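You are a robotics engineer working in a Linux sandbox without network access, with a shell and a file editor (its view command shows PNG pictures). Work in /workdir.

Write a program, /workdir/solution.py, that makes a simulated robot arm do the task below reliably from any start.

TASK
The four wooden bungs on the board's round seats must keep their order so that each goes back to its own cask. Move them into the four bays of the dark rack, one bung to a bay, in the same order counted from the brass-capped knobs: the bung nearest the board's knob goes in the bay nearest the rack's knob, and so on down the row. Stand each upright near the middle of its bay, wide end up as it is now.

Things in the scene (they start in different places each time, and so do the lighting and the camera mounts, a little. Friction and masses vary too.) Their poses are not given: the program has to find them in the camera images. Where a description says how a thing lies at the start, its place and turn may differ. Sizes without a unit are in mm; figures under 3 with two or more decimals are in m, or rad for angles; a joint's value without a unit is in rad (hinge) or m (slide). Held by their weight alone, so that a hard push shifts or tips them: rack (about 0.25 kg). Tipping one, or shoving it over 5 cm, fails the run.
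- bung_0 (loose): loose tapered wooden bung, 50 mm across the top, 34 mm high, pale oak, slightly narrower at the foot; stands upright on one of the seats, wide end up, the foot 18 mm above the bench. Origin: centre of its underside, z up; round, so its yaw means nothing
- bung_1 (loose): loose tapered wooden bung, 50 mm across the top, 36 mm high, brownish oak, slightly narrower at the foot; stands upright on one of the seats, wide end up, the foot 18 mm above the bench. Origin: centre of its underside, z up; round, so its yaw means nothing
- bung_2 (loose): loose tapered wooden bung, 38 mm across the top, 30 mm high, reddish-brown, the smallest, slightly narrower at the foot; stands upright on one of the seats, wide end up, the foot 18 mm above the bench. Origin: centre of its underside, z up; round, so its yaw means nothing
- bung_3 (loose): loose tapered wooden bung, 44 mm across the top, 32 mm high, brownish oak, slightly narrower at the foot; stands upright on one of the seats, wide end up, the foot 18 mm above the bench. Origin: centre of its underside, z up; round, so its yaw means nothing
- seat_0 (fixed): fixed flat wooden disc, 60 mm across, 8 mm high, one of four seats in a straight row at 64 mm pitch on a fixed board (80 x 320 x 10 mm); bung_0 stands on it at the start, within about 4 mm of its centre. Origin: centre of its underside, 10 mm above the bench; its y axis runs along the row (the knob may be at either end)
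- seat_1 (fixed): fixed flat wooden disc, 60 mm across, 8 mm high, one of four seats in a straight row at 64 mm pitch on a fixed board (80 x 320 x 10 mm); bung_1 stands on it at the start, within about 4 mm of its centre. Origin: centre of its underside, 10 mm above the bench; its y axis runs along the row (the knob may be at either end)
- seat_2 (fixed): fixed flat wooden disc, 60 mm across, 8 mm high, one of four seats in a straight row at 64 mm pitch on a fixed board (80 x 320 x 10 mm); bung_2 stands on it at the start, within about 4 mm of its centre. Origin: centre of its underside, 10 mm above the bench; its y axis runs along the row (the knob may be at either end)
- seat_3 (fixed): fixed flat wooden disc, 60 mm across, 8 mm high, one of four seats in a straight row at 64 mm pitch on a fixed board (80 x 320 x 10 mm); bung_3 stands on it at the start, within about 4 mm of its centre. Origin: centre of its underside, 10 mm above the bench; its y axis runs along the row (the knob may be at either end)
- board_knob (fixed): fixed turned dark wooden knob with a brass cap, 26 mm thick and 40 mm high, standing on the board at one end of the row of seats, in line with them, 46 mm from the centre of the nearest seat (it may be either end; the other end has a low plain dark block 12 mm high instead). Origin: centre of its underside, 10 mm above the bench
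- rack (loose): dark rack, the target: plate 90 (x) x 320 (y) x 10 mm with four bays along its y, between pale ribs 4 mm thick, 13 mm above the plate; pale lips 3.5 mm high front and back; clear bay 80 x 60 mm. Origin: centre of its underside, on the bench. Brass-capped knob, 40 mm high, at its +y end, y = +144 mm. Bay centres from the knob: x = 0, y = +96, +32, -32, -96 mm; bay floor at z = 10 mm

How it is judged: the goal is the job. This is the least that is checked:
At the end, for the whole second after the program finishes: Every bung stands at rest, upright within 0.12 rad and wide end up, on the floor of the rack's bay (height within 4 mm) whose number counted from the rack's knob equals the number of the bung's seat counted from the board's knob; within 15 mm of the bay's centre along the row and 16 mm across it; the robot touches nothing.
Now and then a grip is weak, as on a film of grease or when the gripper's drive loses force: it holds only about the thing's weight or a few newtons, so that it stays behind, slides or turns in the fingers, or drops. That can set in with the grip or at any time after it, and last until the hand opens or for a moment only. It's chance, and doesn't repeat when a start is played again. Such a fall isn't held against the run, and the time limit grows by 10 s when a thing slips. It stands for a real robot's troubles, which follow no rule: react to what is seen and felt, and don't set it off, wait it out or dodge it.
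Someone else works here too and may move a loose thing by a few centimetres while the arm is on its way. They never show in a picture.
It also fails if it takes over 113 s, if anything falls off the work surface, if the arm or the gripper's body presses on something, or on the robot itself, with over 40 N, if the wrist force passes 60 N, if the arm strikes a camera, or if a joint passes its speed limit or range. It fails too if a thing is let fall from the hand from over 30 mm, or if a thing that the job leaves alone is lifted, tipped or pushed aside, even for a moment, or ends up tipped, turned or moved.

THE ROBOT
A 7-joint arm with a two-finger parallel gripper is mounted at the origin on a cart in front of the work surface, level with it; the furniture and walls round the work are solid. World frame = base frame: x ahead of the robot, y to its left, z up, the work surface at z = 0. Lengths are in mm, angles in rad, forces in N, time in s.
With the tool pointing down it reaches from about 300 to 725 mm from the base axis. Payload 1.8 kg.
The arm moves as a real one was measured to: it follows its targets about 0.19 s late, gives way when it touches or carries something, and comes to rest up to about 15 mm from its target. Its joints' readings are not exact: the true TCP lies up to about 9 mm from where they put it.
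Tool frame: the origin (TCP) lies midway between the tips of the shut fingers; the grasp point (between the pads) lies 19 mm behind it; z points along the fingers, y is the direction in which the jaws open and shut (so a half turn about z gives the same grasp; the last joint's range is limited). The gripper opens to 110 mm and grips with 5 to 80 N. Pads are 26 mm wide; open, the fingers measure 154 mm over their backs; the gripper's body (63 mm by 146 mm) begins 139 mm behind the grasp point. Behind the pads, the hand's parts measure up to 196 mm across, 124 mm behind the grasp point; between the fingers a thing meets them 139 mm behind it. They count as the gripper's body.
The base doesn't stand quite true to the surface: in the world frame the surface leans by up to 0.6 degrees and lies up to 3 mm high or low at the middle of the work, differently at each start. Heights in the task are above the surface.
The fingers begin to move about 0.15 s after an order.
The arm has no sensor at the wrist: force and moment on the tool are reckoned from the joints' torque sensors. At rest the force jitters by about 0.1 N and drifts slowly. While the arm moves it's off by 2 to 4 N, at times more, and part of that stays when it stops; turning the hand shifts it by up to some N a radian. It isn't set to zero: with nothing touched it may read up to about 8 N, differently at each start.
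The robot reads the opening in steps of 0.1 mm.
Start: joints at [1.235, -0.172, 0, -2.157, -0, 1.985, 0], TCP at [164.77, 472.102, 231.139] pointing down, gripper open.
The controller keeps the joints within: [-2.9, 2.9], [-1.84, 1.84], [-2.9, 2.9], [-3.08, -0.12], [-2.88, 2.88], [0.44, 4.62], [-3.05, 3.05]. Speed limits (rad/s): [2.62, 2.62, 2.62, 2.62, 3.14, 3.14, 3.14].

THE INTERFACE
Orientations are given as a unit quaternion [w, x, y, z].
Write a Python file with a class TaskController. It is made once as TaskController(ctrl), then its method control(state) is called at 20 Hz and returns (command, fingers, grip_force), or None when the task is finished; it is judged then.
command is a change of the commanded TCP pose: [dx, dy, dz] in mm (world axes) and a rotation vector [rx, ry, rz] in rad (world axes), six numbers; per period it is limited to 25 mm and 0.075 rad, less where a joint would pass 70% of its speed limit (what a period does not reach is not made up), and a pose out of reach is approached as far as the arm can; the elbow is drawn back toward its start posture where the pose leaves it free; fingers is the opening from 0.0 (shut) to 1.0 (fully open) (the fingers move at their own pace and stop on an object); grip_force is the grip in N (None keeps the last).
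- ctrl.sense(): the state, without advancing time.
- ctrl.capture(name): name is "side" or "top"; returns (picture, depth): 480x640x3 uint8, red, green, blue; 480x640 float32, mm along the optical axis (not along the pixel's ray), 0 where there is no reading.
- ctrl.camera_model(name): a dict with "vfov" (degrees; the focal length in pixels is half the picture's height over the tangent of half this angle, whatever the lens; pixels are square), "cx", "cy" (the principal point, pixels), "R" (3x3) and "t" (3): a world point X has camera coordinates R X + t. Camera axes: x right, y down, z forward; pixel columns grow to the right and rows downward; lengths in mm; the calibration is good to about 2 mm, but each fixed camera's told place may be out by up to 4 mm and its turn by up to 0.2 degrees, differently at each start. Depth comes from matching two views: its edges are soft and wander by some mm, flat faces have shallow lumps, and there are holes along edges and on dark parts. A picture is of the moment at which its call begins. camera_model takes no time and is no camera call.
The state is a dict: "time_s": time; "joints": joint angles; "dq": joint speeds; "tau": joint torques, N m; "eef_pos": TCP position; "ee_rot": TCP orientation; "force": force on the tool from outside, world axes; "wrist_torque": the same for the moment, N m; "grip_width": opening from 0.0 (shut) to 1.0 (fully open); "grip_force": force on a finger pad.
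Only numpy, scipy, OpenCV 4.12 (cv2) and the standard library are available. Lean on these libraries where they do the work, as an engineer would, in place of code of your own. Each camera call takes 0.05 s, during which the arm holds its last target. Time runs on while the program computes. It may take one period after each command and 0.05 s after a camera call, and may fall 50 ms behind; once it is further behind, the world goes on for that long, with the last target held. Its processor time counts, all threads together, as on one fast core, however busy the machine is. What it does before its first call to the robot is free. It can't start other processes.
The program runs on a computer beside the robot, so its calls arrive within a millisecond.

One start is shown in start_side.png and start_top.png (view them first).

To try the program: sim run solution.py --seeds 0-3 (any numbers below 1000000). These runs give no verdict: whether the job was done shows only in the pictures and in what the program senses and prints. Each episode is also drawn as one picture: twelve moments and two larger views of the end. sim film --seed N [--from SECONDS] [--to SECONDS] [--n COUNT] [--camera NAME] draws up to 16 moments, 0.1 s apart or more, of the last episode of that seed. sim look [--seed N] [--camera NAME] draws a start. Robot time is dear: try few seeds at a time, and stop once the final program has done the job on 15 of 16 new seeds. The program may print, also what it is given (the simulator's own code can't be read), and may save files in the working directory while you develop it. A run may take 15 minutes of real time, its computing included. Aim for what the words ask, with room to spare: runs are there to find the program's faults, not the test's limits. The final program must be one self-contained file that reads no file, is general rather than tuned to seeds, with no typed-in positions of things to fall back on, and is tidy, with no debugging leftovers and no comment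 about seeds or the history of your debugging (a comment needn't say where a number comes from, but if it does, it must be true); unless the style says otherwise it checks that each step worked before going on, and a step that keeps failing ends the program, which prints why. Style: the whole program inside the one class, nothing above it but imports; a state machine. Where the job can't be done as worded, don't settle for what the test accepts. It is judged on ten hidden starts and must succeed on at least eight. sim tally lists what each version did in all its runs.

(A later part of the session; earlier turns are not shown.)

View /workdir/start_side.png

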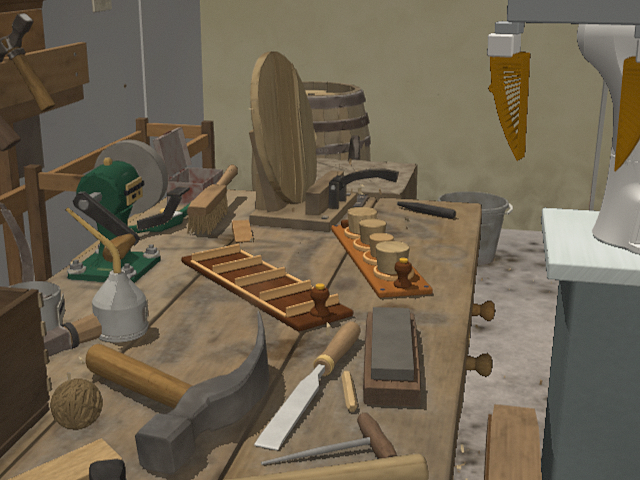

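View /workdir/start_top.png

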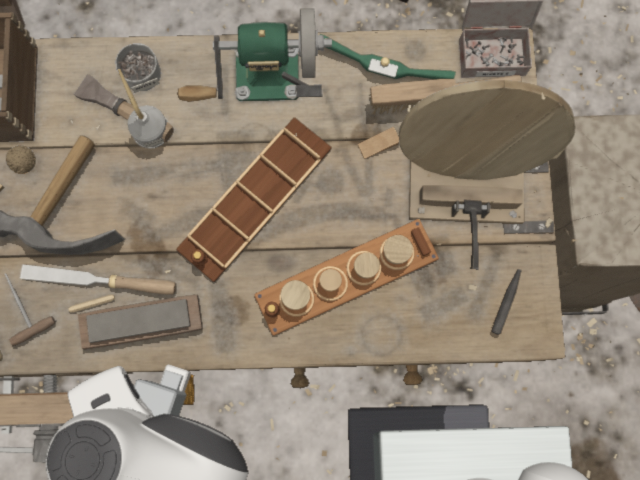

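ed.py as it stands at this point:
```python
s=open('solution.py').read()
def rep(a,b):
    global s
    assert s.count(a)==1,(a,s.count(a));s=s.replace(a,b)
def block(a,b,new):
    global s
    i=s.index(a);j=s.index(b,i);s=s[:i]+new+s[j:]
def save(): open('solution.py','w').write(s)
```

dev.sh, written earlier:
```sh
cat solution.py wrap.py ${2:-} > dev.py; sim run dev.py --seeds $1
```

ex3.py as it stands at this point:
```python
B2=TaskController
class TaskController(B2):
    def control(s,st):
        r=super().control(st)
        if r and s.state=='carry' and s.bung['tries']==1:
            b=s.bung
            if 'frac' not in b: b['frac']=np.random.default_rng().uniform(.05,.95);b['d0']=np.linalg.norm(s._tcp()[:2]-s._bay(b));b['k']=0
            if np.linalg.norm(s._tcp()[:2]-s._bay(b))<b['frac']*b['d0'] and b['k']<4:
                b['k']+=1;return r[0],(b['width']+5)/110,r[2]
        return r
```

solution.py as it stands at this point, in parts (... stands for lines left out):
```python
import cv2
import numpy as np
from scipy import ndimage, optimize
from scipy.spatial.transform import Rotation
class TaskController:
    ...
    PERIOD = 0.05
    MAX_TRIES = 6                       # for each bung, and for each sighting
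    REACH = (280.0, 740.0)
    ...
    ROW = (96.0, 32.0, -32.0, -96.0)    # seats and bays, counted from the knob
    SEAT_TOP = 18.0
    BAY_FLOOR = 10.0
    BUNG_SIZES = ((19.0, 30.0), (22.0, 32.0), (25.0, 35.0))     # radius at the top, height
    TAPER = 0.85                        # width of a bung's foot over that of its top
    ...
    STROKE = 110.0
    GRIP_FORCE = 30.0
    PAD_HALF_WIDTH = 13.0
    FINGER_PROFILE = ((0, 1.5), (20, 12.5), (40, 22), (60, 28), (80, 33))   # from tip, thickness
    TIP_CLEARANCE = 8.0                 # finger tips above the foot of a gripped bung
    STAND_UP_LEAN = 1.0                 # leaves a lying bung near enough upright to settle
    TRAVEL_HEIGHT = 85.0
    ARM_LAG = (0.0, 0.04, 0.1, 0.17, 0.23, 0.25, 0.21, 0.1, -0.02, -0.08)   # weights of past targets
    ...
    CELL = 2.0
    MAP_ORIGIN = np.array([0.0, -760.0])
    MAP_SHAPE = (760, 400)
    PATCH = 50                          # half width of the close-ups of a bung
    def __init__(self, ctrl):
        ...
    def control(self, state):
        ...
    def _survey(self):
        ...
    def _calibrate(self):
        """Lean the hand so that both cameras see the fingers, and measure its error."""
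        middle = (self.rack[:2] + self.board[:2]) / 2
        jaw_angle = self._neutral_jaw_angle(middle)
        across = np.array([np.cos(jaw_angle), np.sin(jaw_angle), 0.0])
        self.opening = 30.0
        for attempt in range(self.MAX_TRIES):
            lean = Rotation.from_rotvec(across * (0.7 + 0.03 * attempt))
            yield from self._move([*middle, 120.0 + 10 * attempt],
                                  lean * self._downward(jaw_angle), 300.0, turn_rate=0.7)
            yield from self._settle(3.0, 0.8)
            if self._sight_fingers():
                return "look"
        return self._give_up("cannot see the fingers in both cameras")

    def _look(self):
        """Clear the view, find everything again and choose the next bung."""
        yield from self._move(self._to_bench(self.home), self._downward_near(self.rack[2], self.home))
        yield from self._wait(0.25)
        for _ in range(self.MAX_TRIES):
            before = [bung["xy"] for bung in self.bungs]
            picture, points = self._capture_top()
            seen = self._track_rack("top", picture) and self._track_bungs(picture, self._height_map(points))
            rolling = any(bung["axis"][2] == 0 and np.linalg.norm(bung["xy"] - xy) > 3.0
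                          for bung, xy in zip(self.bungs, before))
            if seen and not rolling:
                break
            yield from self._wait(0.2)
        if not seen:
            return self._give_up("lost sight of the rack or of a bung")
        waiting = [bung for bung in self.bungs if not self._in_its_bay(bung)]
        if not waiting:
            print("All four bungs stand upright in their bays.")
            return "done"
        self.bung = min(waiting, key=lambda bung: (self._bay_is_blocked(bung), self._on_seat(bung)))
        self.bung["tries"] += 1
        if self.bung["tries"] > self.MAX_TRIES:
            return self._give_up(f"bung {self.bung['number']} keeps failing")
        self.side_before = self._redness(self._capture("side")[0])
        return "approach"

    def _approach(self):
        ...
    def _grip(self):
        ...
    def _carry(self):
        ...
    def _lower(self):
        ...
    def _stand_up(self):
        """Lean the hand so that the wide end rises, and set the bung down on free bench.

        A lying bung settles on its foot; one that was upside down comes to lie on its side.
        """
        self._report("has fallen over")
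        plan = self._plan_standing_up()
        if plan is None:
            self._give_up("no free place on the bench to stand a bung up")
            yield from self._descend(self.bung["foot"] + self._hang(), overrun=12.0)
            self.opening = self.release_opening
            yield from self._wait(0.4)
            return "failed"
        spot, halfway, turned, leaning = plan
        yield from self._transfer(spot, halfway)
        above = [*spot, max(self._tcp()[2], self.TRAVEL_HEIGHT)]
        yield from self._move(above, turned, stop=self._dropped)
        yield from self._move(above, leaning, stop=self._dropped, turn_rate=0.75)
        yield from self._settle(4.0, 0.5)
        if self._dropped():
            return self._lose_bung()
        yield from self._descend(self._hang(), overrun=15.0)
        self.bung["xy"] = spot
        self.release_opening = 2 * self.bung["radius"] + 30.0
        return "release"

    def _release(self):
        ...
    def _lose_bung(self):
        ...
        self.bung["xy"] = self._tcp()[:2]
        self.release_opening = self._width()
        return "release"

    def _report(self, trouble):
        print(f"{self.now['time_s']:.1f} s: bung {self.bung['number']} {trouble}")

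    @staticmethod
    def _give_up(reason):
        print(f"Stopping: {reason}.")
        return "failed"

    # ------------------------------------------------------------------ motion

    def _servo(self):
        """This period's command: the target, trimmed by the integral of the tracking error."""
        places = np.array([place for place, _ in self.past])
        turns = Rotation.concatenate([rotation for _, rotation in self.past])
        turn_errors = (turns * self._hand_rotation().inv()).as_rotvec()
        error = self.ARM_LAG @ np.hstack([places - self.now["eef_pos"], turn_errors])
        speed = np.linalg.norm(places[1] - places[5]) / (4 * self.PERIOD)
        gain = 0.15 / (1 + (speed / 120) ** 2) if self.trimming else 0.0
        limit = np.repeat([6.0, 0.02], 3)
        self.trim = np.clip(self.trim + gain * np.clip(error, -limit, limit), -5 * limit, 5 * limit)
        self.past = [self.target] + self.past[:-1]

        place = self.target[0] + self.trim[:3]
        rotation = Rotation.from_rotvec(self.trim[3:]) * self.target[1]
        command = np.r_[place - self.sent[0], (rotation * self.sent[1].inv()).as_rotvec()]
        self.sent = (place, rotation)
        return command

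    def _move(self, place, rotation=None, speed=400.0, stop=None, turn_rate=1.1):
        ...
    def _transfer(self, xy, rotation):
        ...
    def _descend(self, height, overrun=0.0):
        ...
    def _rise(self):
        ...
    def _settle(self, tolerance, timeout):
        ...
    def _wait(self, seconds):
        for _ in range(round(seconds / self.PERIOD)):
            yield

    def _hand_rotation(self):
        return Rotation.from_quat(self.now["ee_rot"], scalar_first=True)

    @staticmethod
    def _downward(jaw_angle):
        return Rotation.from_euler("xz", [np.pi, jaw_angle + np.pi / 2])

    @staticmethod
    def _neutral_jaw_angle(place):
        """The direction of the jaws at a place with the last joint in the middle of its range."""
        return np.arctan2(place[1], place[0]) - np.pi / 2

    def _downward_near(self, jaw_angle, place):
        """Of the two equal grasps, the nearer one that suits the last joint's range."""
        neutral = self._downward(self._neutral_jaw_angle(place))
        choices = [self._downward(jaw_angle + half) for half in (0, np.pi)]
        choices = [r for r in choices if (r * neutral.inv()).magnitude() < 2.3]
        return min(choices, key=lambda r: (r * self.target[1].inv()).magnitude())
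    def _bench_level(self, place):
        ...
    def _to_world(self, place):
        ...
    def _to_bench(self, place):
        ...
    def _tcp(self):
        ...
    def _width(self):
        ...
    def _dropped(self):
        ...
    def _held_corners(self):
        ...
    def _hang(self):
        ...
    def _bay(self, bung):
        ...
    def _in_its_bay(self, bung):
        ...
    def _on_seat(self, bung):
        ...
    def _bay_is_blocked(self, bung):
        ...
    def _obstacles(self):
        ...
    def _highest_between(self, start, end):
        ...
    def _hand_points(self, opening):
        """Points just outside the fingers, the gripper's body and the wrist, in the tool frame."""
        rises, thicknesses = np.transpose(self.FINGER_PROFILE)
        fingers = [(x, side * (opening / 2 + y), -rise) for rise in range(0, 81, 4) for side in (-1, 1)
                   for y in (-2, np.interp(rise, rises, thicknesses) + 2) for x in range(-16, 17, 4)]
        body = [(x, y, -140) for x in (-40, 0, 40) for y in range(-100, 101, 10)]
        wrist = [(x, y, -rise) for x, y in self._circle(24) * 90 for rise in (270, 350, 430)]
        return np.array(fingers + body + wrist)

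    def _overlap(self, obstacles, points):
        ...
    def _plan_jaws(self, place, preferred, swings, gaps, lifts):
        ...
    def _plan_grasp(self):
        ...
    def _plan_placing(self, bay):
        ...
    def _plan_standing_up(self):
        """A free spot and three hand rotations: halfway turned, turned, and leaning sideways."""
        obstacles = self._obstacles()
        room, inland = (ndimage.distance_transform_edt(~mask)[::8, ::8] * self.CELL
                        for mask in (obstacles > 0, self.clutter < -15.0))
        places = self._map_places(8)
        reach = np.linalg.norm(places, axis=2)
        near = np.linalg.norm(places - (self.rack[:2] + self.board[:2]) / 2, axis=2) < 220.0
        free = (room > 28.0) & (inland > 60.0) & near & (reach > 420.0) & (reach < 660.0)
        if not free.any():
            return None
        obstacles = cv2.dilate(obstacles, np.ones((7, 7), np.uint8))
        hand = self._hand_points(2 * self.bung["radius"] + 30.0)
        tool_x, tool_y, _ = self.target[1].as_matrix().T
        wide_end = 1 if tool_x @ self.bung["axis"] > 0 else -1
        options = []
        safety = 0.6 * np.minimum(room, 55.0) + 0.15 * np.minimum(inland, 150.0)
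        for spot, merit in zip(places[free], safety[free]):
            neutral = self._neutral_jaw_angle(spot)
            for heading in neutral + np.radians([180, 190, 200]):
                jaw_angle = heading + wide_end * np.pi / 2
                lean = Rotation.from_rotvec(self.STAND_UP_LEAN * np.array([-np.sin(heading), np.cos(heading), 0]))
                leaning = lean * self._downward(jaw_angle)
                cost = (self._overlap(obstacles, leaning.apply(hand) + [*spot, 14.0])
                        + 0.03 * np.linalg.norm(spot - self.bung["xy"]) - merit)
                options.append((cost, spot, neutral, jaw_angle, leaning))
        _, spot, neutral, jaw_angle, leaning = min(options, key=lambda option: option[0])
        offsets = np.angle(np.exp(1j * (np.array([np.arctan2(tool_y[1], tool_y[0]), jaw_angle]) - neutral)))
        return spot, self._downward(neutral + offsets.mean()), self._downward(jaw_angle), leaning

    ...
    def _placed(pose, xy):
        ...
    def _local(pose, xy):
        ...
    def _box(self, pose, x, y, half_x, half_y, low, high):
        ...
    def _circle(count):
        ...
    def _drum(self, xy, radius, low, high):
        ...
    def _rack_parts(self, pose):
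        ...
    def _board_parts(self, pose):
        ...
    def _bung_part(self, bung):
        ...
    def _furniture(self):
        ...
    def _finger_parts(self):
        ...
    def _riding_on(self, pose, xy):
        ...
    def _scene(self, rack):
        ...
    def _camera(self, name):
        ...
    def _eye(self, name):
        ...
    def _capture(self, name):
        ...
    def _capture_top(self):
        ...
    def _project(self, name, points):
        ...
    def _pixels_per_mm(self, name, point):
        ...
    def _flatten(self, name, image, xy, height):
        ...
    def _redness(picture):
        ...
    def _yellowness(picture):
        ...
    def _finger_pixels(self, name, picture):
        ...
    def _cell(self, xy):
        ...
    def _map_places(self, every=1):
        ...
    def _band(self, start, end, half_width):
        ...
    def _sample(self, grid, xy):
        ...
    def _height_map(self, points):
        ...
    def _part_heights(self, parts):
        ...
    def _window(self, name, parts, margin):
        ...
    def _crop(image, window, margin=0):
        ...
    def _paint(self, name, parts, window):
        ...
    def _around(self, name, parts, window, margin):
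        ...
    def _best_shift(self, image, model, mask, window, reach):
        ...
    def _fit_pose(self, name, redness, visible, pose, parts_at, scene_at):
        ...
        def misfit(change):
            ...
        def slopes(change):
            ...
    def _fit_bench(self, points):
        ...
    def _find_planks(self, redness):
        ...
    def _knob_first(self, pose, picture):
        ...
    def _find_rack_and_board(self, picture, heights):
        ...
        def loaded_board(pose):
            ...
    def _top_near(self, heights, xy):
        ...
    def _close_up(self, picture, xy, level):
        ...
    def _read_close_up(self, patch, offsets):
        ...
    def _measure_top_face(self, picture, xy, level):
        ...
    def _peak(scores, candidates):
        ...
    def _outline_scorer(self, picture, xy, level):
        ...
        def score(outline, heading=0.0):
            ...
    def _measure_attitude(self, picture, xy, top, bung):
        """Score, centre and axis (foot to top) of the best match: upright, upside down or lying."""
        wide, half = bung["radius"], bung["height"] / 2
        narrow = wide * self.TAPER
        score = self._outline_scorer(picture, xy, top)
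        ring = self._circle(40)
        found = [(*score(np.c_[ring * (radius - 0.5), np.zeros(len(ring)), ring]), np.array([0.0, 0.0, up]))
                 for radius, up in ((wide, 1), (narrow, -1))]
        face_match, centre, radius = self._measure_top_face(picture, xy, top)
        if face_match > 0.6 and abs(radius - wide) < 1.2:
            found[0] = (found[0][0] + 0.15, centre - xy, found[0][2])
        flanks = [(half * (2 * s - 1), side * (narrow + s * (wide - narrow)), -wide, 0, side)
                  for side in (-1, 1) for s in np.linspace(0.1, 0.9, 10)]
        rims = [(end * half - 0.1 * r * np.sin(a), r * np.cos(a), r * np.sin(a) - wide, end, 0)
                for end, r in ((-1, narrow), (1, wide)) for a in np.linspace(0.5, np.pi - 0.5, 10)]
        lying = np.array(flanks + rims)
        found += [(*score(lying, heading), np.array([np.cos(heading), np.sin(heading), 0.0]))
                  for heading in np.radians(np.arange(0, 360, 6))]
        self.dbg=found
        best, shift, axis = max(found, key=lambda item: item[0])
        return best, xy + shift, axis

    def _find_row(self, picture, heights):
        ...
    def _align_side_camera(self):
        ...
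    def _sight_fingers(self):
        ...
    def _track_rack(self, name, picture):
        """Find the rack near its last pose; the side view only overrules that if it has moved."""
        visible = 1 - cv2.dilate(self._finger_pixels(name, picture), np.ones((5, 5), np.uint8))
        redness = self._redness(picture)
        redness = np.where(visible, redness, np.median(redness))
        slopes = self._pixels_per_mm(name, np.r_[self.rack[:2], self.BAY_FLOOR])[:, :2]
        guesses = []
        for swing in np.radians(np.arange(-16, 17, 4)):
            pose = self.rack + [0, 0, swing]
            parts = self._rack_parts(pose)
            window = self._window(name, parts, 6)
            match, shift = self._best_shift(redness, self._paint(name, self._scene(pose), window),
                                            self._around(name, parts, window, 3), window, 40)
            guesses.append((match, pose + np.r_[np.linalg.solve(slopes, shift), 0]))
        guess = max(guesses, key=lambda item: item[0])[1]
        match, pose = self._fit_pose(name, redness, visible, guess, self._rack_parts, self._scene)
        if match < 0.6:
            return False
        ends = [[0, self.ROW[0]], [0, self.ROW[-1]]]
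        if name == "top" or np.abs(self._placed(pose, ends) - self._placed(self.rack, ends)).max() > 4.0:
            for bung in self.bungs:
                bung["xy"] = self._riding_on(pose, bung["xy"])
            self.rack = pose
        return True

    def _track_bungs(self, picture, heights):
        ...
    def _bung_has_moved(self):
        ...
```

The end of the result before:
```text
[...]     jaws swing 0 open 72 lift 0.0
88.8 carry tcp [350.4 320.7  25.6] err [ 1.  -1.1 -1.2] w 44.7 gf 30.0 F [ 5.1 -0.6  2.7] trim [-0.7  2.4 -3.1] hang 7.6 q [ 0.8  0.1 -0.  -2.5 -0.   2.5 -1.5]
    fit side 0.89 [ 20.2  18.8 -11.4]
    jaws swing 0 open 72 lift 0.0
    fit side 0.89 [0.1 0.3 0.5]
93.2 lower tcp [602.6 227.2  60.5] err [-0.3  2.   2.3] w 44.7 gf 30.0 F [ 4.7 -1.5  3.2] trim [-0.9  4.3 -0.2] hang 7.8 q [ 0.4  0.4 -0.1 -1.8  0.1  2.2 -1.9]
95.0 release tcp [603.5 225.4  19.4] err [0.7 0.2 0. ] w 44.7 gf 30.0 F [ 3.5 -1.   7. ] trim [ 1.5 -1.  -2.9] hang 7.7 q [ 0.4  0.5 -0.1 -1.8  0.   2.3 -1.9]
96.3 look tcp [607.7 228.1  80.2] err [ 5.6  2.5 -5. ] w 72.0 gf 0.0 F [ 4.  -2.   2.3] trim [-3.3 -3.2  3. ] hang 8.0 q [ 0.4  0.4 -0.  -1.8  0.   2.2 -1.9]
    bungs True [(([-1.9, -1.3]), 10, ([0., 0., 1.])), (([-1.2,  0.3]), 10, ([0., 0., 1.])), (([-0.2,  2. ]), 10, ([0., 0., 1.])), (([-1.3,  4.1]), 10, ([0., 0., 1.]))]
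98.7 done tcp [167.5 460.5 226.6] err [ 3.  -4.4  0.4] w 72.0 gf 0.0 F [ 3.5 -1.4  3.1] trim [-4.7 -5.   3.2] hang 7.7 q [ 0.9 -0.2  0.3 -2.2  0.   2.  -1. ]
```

```bash
cd /workdir; python3 - <<'E'
from ed import *
rep("        self.dbg=found\n","")
rep("overrun=15.0","overrun=9.0")
rep("[*spot, 14.0]","[*spot, 4.0]")
rep("body = [(x, y, -140) for x in (-40, 0, 40) for y in range(-100, 101, 10)]",
    "body = [(x, y, -rise) for rise, half in ((105, 20), (140, 40), (180, 40))\n                for x in (-half, 0, half) for y in range(-100, 101, 10)]")
rep("-5 * limit, 5 * limit","-8 * limit, 8 * limit")
rep("self._placed(self.rack, ends)).max() > 4.0","self._placed(self.rack, ends)).max() > 7.0")
rep('''            if self._sight_fingers():
''','''            if self._sight_fingers():
                yield from self._move(self._to_bench(self.home), at_start, 300.0, turn_rate=0.7)
''')
rep("        self.opening = 30.0\n","        at_start = self.target[1]\n        self.opening = 30.0\n")
rep('''        yield from self._move(self._to_bench(self.home), self._downward_near(self.rack[2], self.home))
''','''        neutral = self._neutral_jaw_angle(self.home)
        upright = self._downward(neutral + np.clip(self._wrap(self._jaw_angle() - neutral), -2.3, 2.3))
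        yield from self._move(self._to_bench(self.home), upright, turn_rate=0.75)
''')
rep('''    @staticmethod
    def _neutral_jaw_angle''','''    @staticmethod
    def _wrap(angle):
        return (angle + np.pi) % (2 * np.pi) - np.pi

    def _jaw_angle(self):
        x, y, _ = self.target[1].apply([0, 1, 0])
        return np.arctan2(y, x)

    @staticmethod
    def _neutral_jaw_angle''')
rep('''        tool_x, tool_y, _ = self.target[1].as_matrix().T
        wide_end = 1 if tool_x @ self.bung["axis"] > 0 else -1
''','''        wide_end = 1 if self.target[1].apply([1, 0, 0]) @ self.bung["axis"] > 0 else -1
''')
rep("np.angle(np.exp(1j * (np.array([np.arctan2(tool_y[1], tool_y[0]), jaw_angle]) - neutral)))","self._wrap(np.array([self._jaw_angle(), jaw_angle]) - neutral)")
save()
s=open('ex3.py').read().replace("s.bung['tries']==1:","s.bung['tries']==1 and s.bung['number'] in (1,3):")
open('ex3.py','w').write(s)
E
rm logs/*; bash dev.sh 10-13 ex3.py; ls logs; cat solution.py | sed -n 1,420p
```

```text
seed 10: ran (104.87 s, 4.02 s of it while the program computed)
  peaks (forces smoothed over 0.04 s; joint_speed as a share of its limit): {'wrist_N': 7.18, 'joint_speed': 0.55}
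  printed:
    27.7 s: bung 1 slipped out of the fingers
    35.9 s: bung 1 was not reached: the fingers met something
    45.2 s: bung 1 has fallen over
    All four bungs stand upright in their bays.
    tag 15203916 final [array([-1. , -0.8]), array([-0.3, -6.6]), array([-2.3,  1. ]), array([-1.6,  4.2])]
seed 11: ran (85.85 s, 3.3 s of it while the program computed)
  peaks (forces smoothed over 0.04 s; joint_speed as a share of its limit): {'wrist_N': 7.02, 'joint_speed': 0.67}
  printed:
    28.7 s: bung 1 slipped out of the fingers
    67.4 s: bung 3 slipped out of the fingers
    All four bungs stand upright in their bays.
    tag 15508362 final [array([-1. , -1.5]), array([-0.5,  0.1]), array([-0.3,  0.4]), array([ 2.2, -0.3])]
seed 12: ran (74.97 s, 3.17 s of it while the program computed)
  peaks (forces smoothed over 0.04 s; joint_speed as a share of its limit): {'wrist_N': 6.76, 'joint_speed': 0.5}
  printed:
    27.3 s: bung 1 slipped out of the fingers
    63.2 s: bung 3 is gripped too weakly
    64.4 s: bung 3 is gripped too weakly
    All four bungs stand upright in their bays.
    tag 15433081 final [array([ 0.4, -2.5]), array([-2.6, -1. ]), array([-0.4, -2.2]), array([ 0., -2.])]
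seed 13: ran (92.16 s, 3.76 s of it while the program computed)
  peaks (forces smoothed over 0.04 s; joint_speed as a share of its limit): {'wrist_N': 7.15, 'joint_speed': 0.58}; upsets: ['rack was moved 32 mm at 1.6 s']
  printed:
    26.8 s: bung 1 slipped out of the fingers
    64.3 s: bung 3 slipped out of the fingers
    72.3 s: bung 3 was not reached: the fingers met something
    All four bungs stand upright in their bays.
    tag 15544952 final [array([ 0.1, -2.1]), array([-0.2, -0.4]), array([ 0.5, -4. ]), array([-1., -2.])]
seed 10 drawn, picture: /workdir/pics/film_27_10.png
seed 11 drawn, picture: /workdir/pics/film_27_11.png
seed 12 drawn, picture: /workdir/pics/film_27_12.png
seed 13 drawn, picture: /workdir/pics/film_27_13.png
4 run
15203916.pkl
15203916.txt
15203916_3.look
15203916_4.look
15203916_5.look
15203916_6.look
15433081.pkl
15433081.txt
15433081_3.look
15508362.pkl
15508362.txt
15508362_3.look
15508362_6.look
15544952.pkl
15544952.txt
15544952_3.look
15544952_6.look
15544952_7.look
import cv2
import numpy as np
from scipy import ndimage, optimize
from scipy.spatial.transform import Rotation


class TaskController:
    """Moves the bungs from the board to the rack, keeping their order from the knobs.

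    A state machine. Each state is a generator that yields once per control period
    and returns the name of the next state:

        survey -> calibrate -> look -> approach -> grip -> carry -> lower -> release -> look
                                                        -> stand_up --------> release -> look

    A step whose check fails goes back to "look", which ends in "done" once it sees
    every bung upright in its bay. "stand_up" is for a bung that has fallen over.

    Lengths are in mm. Places are in the bench frame: x and y as the top camera sees
    them, z above the bench. Flat poses are (x, y, turn), with the knob towards +y.
    """

    PERIOD = 0.05
    MAX_TRIES = 6                       # for each bung, and for each sighting
    REACH = (280.0, 740.0)

    # The things.
    ROW = (96.0, 32.0, -32.0, -96.0)    # seats and bays, counted from the knob
    SEAT_TOP = 18.0
    BAY_FLOOR = 10.0
    BUNG_SIZES = ((19.0, 30.0), (22.0, 32.0), (25.0, 35.0))     # radius at the top, height
    TAPER = 0.85                        # width of a bung's foot over that of its top

    # The hand.
    STROKE = 110.0
    GRIP_FORCE = 30.0
    PAD_HALF_WIDTH = 13.0
    FINGER_PROFILE = ((0, 1.5), (20, 12.5), (40, 22), (60, 28), (80, 33))   # from tip, thickness
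    TIP_CLEARANCE = 8.0                 # finger tips above the foot of a gripped bung
    STAND_UP_LEAN = 1.0                 # leaves a lying bung near enough upright to settle
    TRAVEL_HEIGHT = 85.0
    ARM_LAG = (0.0, 0.04, 0.1, 0.17, 0.23, 0.25, 0.21, 0.1, -0.02, -0.08)   # weights of past targets

    # Maps of the bench, indexed [y, x].
    CELL = 2.0
    MAP_ORIGIN = np.array([0.0, -760.0])
    MAP_SHAPE = (760, 400)
    PATCH = 50                          # half width of the close-ups of a bung

    def __init__(self, ctrl):
        self.ctrl = ctrl
        self.now = ctrl.sense()
        self.cameras = {name: self._camera(name) for name in ("top", "side")}

        self.bench = np.zeros(3)        # height of the bench in the world: a x + b y + c
        self.clutter = None             # height map of everything that is left alone
        self.board = None
        self.rack = None
        self.bungs = []                 # counted from the board's knob
        self.bung = None                # the one being moved
        self.side_before = None         # side view at the last look

        self.home = np.array(self.now["eef_pos"], float)
        self.hand_error = np.zeros(3)   # where the TCP is seen less where it is reported
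        self.target = (self.home.copy(), self._hand_rotation())
        self.sent = self.target
        self.past = [self.target] * len(self.ARM_LAG)
        self.trim = np.zeros(6)
        self.trimming = True
        self.opening = self.STROKE
        self.release_opening = self.STROKE

        self.states = {"survey": self._survey, "calibrate": self._calibrate, "look": self._look,
                       "approach": self._approach, "grip": self._grip, "carry": self._carry,
                       "lower": self._lower, "stand_up": self._stand_up, "release": self._release}
        self.state = "survey"
        self.steps = self.states[self.state]()

    def control(self, state):
        self.now = state
        while self.state in self.states:
            try:
                next(self.steps)
                return self._servo(), float(self.opening / self.STROKE), self.GRIP_FORCE
            except StopIteration as end:
                self.state = end.value
                if self.state in self.states:
                    self.steps = self.states[self.state]()
        return None

    # ------------------------------------------------------------------ states

    def _survey(self):
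        """Find the bench, the rack, the board and the order of the bungs."""
        for _ in range(self.MAX_TRIES):
            picture, points = self._capture_top()
            self._fit_bench(points)
            heights = self._height_map(points)
            if self._find_rack_and_board(picture, heights) and self._find_row(picture, heights):
                if self._align_side_camera():
                    return "calibrate"
            yield from self._wait(0.2)
        return self._give_up("cannot find the rack and the board with its four bungs")

    def _calibrate(self):
        """Lean the hand so that both cameras see the fingers, and measure its error."""
        middle = (self.rack[:2] + self.board[:2]) / 2
        jaw_angle = self._neutral_jaw_angle(middle)
        across = np.array([np.cos(jaw_angle), np.sin(jaw_angle), 0.0])
        at_start = self.target[1]
        self.opening = 30.0
        for attempt in range(self.MAX_TRIES):
            lean = Rotation.from_rotvec(across * (0.7 + 0.03 * attempt))
            yield from self._move([*middle, 120.0 + 10 * attempt],
                                  lean * self._downward(jaw_angle), 300.0, turn_rate=0.7)
            yield from self._settle(3.0, 0.8)
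            if self._sight_fingers():
                yield from self._move(self._to_bench(self.home), at_start, 300.0, turn_rate=0.7)
                return "look"
        return self._give_up("cannot see the fingers in both cameras")

    def _look(self):
        """Clear the view, find everything again and choose the next bung."""
        neutral = self._neutral_jaw_angle(self.home)
        upright = self._downward(neutral + np.clip(self._wrap(self._jaw_angle() - neutral), -2.3, 2.3))
        yield from self._move(self._to_bench(self.home), upright, turn_rate=0.75)
        yield from self._wait(0.25)
        for _ in range(self.MAX_TRIES):
            before = [bung["xy"] for bung in self.bungs]
            picture, points = self._capture_top()
            seen = self._track_rack("top", picture) and self._track_bungs(picture, self._height_map(points))
            rolling = any(bung["axis"][2] == 0 and np.linalg.norm(bung["xy"] - xy) > 3.0
                          for bung, xy in zip(self.bungs, before))
            if seen and not rolling:
                break
            yield from self._wait(0.2)
        if not seen:
            return self._give_up("lost sight of the rack or of a bung")
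        waiting = [bung for bung in self.bungs if not self._in_its_bay(bung)]
        if not waiting:
            print("All four bungs stand upright in their bays.")
            return "done"
        self.bung = min(waiting, key=lambda bung: (self._bay_is_blocked(bung), self._on_seat(bung)))
        self.bung["tries"] += 1
        if self.bung["tries"] > self.MAX_TRIES:
            return self._give_up(f"bung {self.bung['number']} keeps failing")
        self.side_before = self._redness(self._capture("side")[0])
        return "approach"

    def _approach(self):
        """Bring the open fingers down on either side of the bung."""
        bung = self.bung
        if np.linalg.norm(bung["xy"]) > self.REACH[1]:
            return self._give_up(f"bung {bung['number']} is out of reach")
        place, jaw_angle, self.opening = self._plan_grasp()
        self.release_opening = self.opening
        yield from self._move([*place[:2], self.TRAVEL_HEIGHT], self._downward_near(jaw_angle, place))
        yield from self._settle(4.0, 0.5)
        if self._bung_has_moved():
            self._report("is no longer where it was seen")
            return "look"
        if (yield from self._descend(place[2])):
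            self._report("was not reached: the fingers met something")
            yield from self._rise()
            return "look"
        yield from self._settle(2.0, 0.8)
        return "grip"

    def _grip(self):
        """Close on the bung, and check the width and the force of the grip."""
        bung = self.bung
        bung["seated"] = False
        self.trimming = False
        for _ in range(3):
            while self.opening > 2 * bung["radius"] - 6.0:
                self.opening -= 5.0
                yield
            self.opening = 0.0
            yield from self._wait(0.45)
            if not -11.0 < self._width() - 2 * bung["radius"] < 4.0:
                self._report("is not between the pads")
                return "release"
            if self.now["grip_force"] > self.GRIP_FORCE / 2:
                bung["width"] = self._width()
                bung["held"] = self._hand_rotation().inv().apply(self._bung_part(bung)[0] - self._tcp())
                self.trimming = True
                return "carry" if bung["axis"][2] == 1 else "stand_up"
            self._report("is gripped too weakly")
            self.opening = self.release_opening
            yield from self._wait(0.35)
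        return "release"

    def _carry(self):
        """Take the bung above its bay, and check from the side that the rack is still there."""
        bung = self.bung
        for _ in range(self.MAX_TRIES):
            bay = self._bay(bung)
            jaw_angle, opening = self._plan_placing(bay)
            yield from self._transfer(bay, self._downward_near(jaw_angle, bay))
            yield from self._settle(4.0, 0.5)
            if self._dropped():
                return self._lose_bung()
            seen = self._track_rack("side", self._capture("side")[0])
            if seen and np.linalg.norm(self._bay(bung) - bay) < 3.0:
                break
        else:
            self._report("goes to where the rack was last seen")
        self.release_opening = opening
        return "lower"

    def _lower(self):
        """Lower the bung until it touches, and check that this was the bay's floor."""
        bung = self.bung
        floor = self.BAY_FLOOR + self._hang()
        touched = yield from self._descend(floor, overrun=12.0)
        if self._dropped():
            return self._lose_bung()
        bung["xy"] = self._tcp()[:2]
        bung["seated"] = touched and self._tcp()[2] < floor + 7.0
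        if not bung["seated"]:
            self._report("did not meet the bay's floor where expected")
        return "release"

    def _stand_up(self):
        """Lean the hand so that the wide end rises, and set the bung down on free bench.

        A lying bung settles on its foot; one that was upside down comes to lie on its side.
        """
        self._report("has fallen over")
        plan = self._plan_standing_up()
        if plan is None:
            self._give_up("no free place on the bench to stand a bung up")
            yield from self._descend(self.bung["foot"] + self._hang(), overrun=12.0)
            self.opening = self.release_opening
            yield from self._wait(0.4)
            return "failed"
        spot, halfway, turned, leaning = plan
        yield from self._transfer(spot, halfway)
        above = [*spot, max(self._tcp()[2], self.TRAVEL_HEIGHT)]
        yield from self._move(above, turned, stop=self._dropped)
        yield from self._move(above, leaning, stop=self._dropped, turn_rate=0.75)
        yield from self._settle(4.0, 0.5)
        if self._dropped():
            return self._lose_bung()
        yield from self._descend(self._hang(), overrun=9.0)
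        self.bung["xy"] = spot
        self.release_opening = 2 * self.bung["radius"] + 30.0
        return "release"

    def _release(self):
        """Open the fingers a little and draw them straight up."""
        self.trimming = False
        self.opening = self.release_opening
        yield from self._wait(0.4)
        yield from self._rise()
        return "look"

    def _lose_bung(self):
        self._report("slipped out of the fingers")
        self.bung["xy"] = self._tcp()[:2]
        self.release_opening = self._width()
        return "release"

    def _report(self, trouble):
        print(f"{self.now['time_s']:.1f} s: bung {self.bung['number']} {trouble}")

    @staticmethod
    def _give_up(reason):
        print(f"Stopping: {reason}.")
        return "failed"

    # ------------------------------------------------------------------ motion

    def _servo(self):
        """This period's command: the target, trimmed by the integral of the tracking error."""
        places = np.array([place for place, _ in self.past])
        turns = Rotation.concatenate([rotation for _, rotation in self.past])
        turn_errors = (turns * self._hand_rotation().inv()).as_rotvec()
        error = self.ARM_LAG @ np.hstack([places - self.now["eef_pos"], turn_errors])
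        speed = np.linalg.norm(places[1] - places[5]) / (4 * self.PERIOD)
        gain = 0.15 / (1 + (speed / 120) ** 2) if self.trimming else 0.0
        limit = np.repeat([6.0, 0.02], 3)
        self.trim = np.clip(self.trim + gain * np.clip(error, -limit, limit), -8 * limit, 8 * limit)
        self.past = [self.target] + self.past[:-1]

        place = self.target[0] + self.trim[:3]
        rotation = Rotation.from_rotvec(self.trim[3:]) * self.target[1]
        command = np.r_[place - self.sent[0], (rotation * self.sent[1].inv()).as_rotvec()]
        self.sent = (place, rotation)
        return command

    def _move(self, place, rotation=None, speed=400.0, stop=None, turn_rate=1.1):
        """Take the target smoothly along a straight line; speed is the peak, in mm/s."""
        start, facing = self.target
        line = self._to_world(place) - start
        turn = np.zeros(3) if rotation is None else (rotation * facing.inv()).as_rotvec()
        length = np.linalg.norm(line)
        duration = max(1.5 * length / speed, 1.5 * np.linalg.norm(turn) / turn_rate, np.sqrt(length / 130))
        for s in np.linspace(0, 1, int(duration / self.PERIOD) + 2)[1:]:
            if stop and stop():
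                return
            s = s * s * (3 - 2 * s)
            self.target = (start + s * line, Rotation.from_rotvec(s * turn) * facing)
            yield

    def _transfer(self, xy, rotation):
        """Lift the held bung just over what is in the way and take it above xy.

        A change in the grip's width means that the bung may hang lower, so the hand climbs.
        """
        start = self._tcp()
        height = self._highest_between(start[:2], xy) + self._hang() + 14.0
        if not self._on_seat(self.bung):
            height += 8.0
        if height > start[2] + 3.0:
            yield from self._move([*start[:2], height], stop=self._dropped)
            yield from self._wait(0.15)
        climb = 0.0
        for _ in self._move([*xy, height], rotation, 200.0, self._dropped):
            if climb or abs(self._width() - self.bung["width"]) > 1.0:
                climb = min(climb + 3.0, 15.0)
            self.target = (self.target[0] + [0, 0, climb], self.target[1])
            yield

    def _descend(self, height, overrun=0.0):
        """Go down, slowing towards a height and pressing on by overrun; True on contact.

        The force reading wanders while the arm moves, so contact also needs the hand to stall.
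        """
        goal = self._to_world([*self._tcp()[:2], height])[2]
        forces, levels = [], []
        at_bottom = 0
        while at_bottom < 6:
            place, rotation = self.target
            speed = np.clip(2.0 * (place[2] - goal), 22.0, 70.0)
            if np.linalg.norm(self.now["eef_pos"][:2] - place[:2]) > 4.0 and place[2] - goal < 35.0:
                speed = 10.0
            level = max(goal - overrun, place[2] - speed * self.PERIOD)
            at_bottom += level == goal - overrun
            self.target = (np.r_[place[:2], level], rotation)
            yield
            forces.append(self.now["force"][2])
            levels.append(self.now["eef_pos"][2])
            push = min(forces[-2:]) - np.median(forces)
            stalled = len(levels) > 8 and levels[-4] - levels[-1] < 1.0
            if push > 12.0 or (stalled and push > 3.5):
                self.target = (np.r_[place[:2], levels[-1]], rotation)
                return True
        return False

    def _rise(self):
        self.trimming = True
        x, y, z = self._to_bench(self.target[0])
        yield from self._move([x, y, max(z, self.TRAVEL_HEIGHT)])
        yield from self._wait(0.1)

    def _settle(self, tolerance, timeout):
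        """Wait until the hand rests at its target, or as near as friction lets it."""
        for _ in range(int(timeout / self.PERIOD)):
            before = np.array(self.now["eef_pos"])
            yield
            place = self.now["eef_pos"]
            if np.linalg.norm(place - self.target[0]) < tolerance and np.linalg.norm(place - before) < 0.4:
                return

    def _wait(self, seconds):
        for _ in range(round(seconds / self.PERIOD)):
            yield

    def _hand_rotation(self):
        return Rotation.from_quat(self.now["ee_rot"], scalar_first=True)

    @staticmethod
    def _downward(jaw_angle):
        return Rotation.from_euler("xz", [np.pi, jaw_angle + np.pi / 2])

    @staticmethod
    def _wrap(angle):
        return (angle + np.pi) % (2 * np.pi) - np.pi

    def _jaw_angle(self):
        x, y, _ = self.target[1].apply([0, 1, 0])
        return np.arctan2(y, x)

    @staticmethod
    def _neutral_jaw_angle(place):
        """The direction of the jaws at a place with the last joint in the middle of its range."""
        return np.arctan2(place[1], place[0]) - np.pi / 2

    def _downward_near(self, jaw_angle, place):
        """Of the two equal grasps, the nearer one that suits the last joint's range."""
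        neutral = self._downward(self._neutral_jaw_angle(place))
        choices = [self._downward(jaw_angle + half) for half in (0, np.pi)]
        choices = [r for r in choices if (r * neutral.inv()).magnitude() < 2.3]
        return min(choices, key=lambda r: (r * self.target[1].inv()).magnitude())

    def _bench_level(self, place):
        return np.array([0.0, 0.0, self.bench @ [place[0], place[1], 1.0]])

    def _to_world(self, place):
        return place + self._bench_level(place) - self.hand_error

    def _to_bench(self, place):
        return place + self.hand_error - self._bench_level(place)

    def _tcp(self):
        return self._to_bench(np.array(self.now["eef_pos"]))

    def _width(self):
        return self.now["grip_width"] * self.STROKE

    def _dropped(self):
        return self._width() < self.bung["width"] - 12.0

    def _held_corners(self):
        return self._tcp() + self._hand_rotation().apply(self.bung["held"])

    def _hang(self):
        """How far the held bung reaches below the TCP."""
        return self._tcp()[2] - self._held_corners()[:, 2].min()
```

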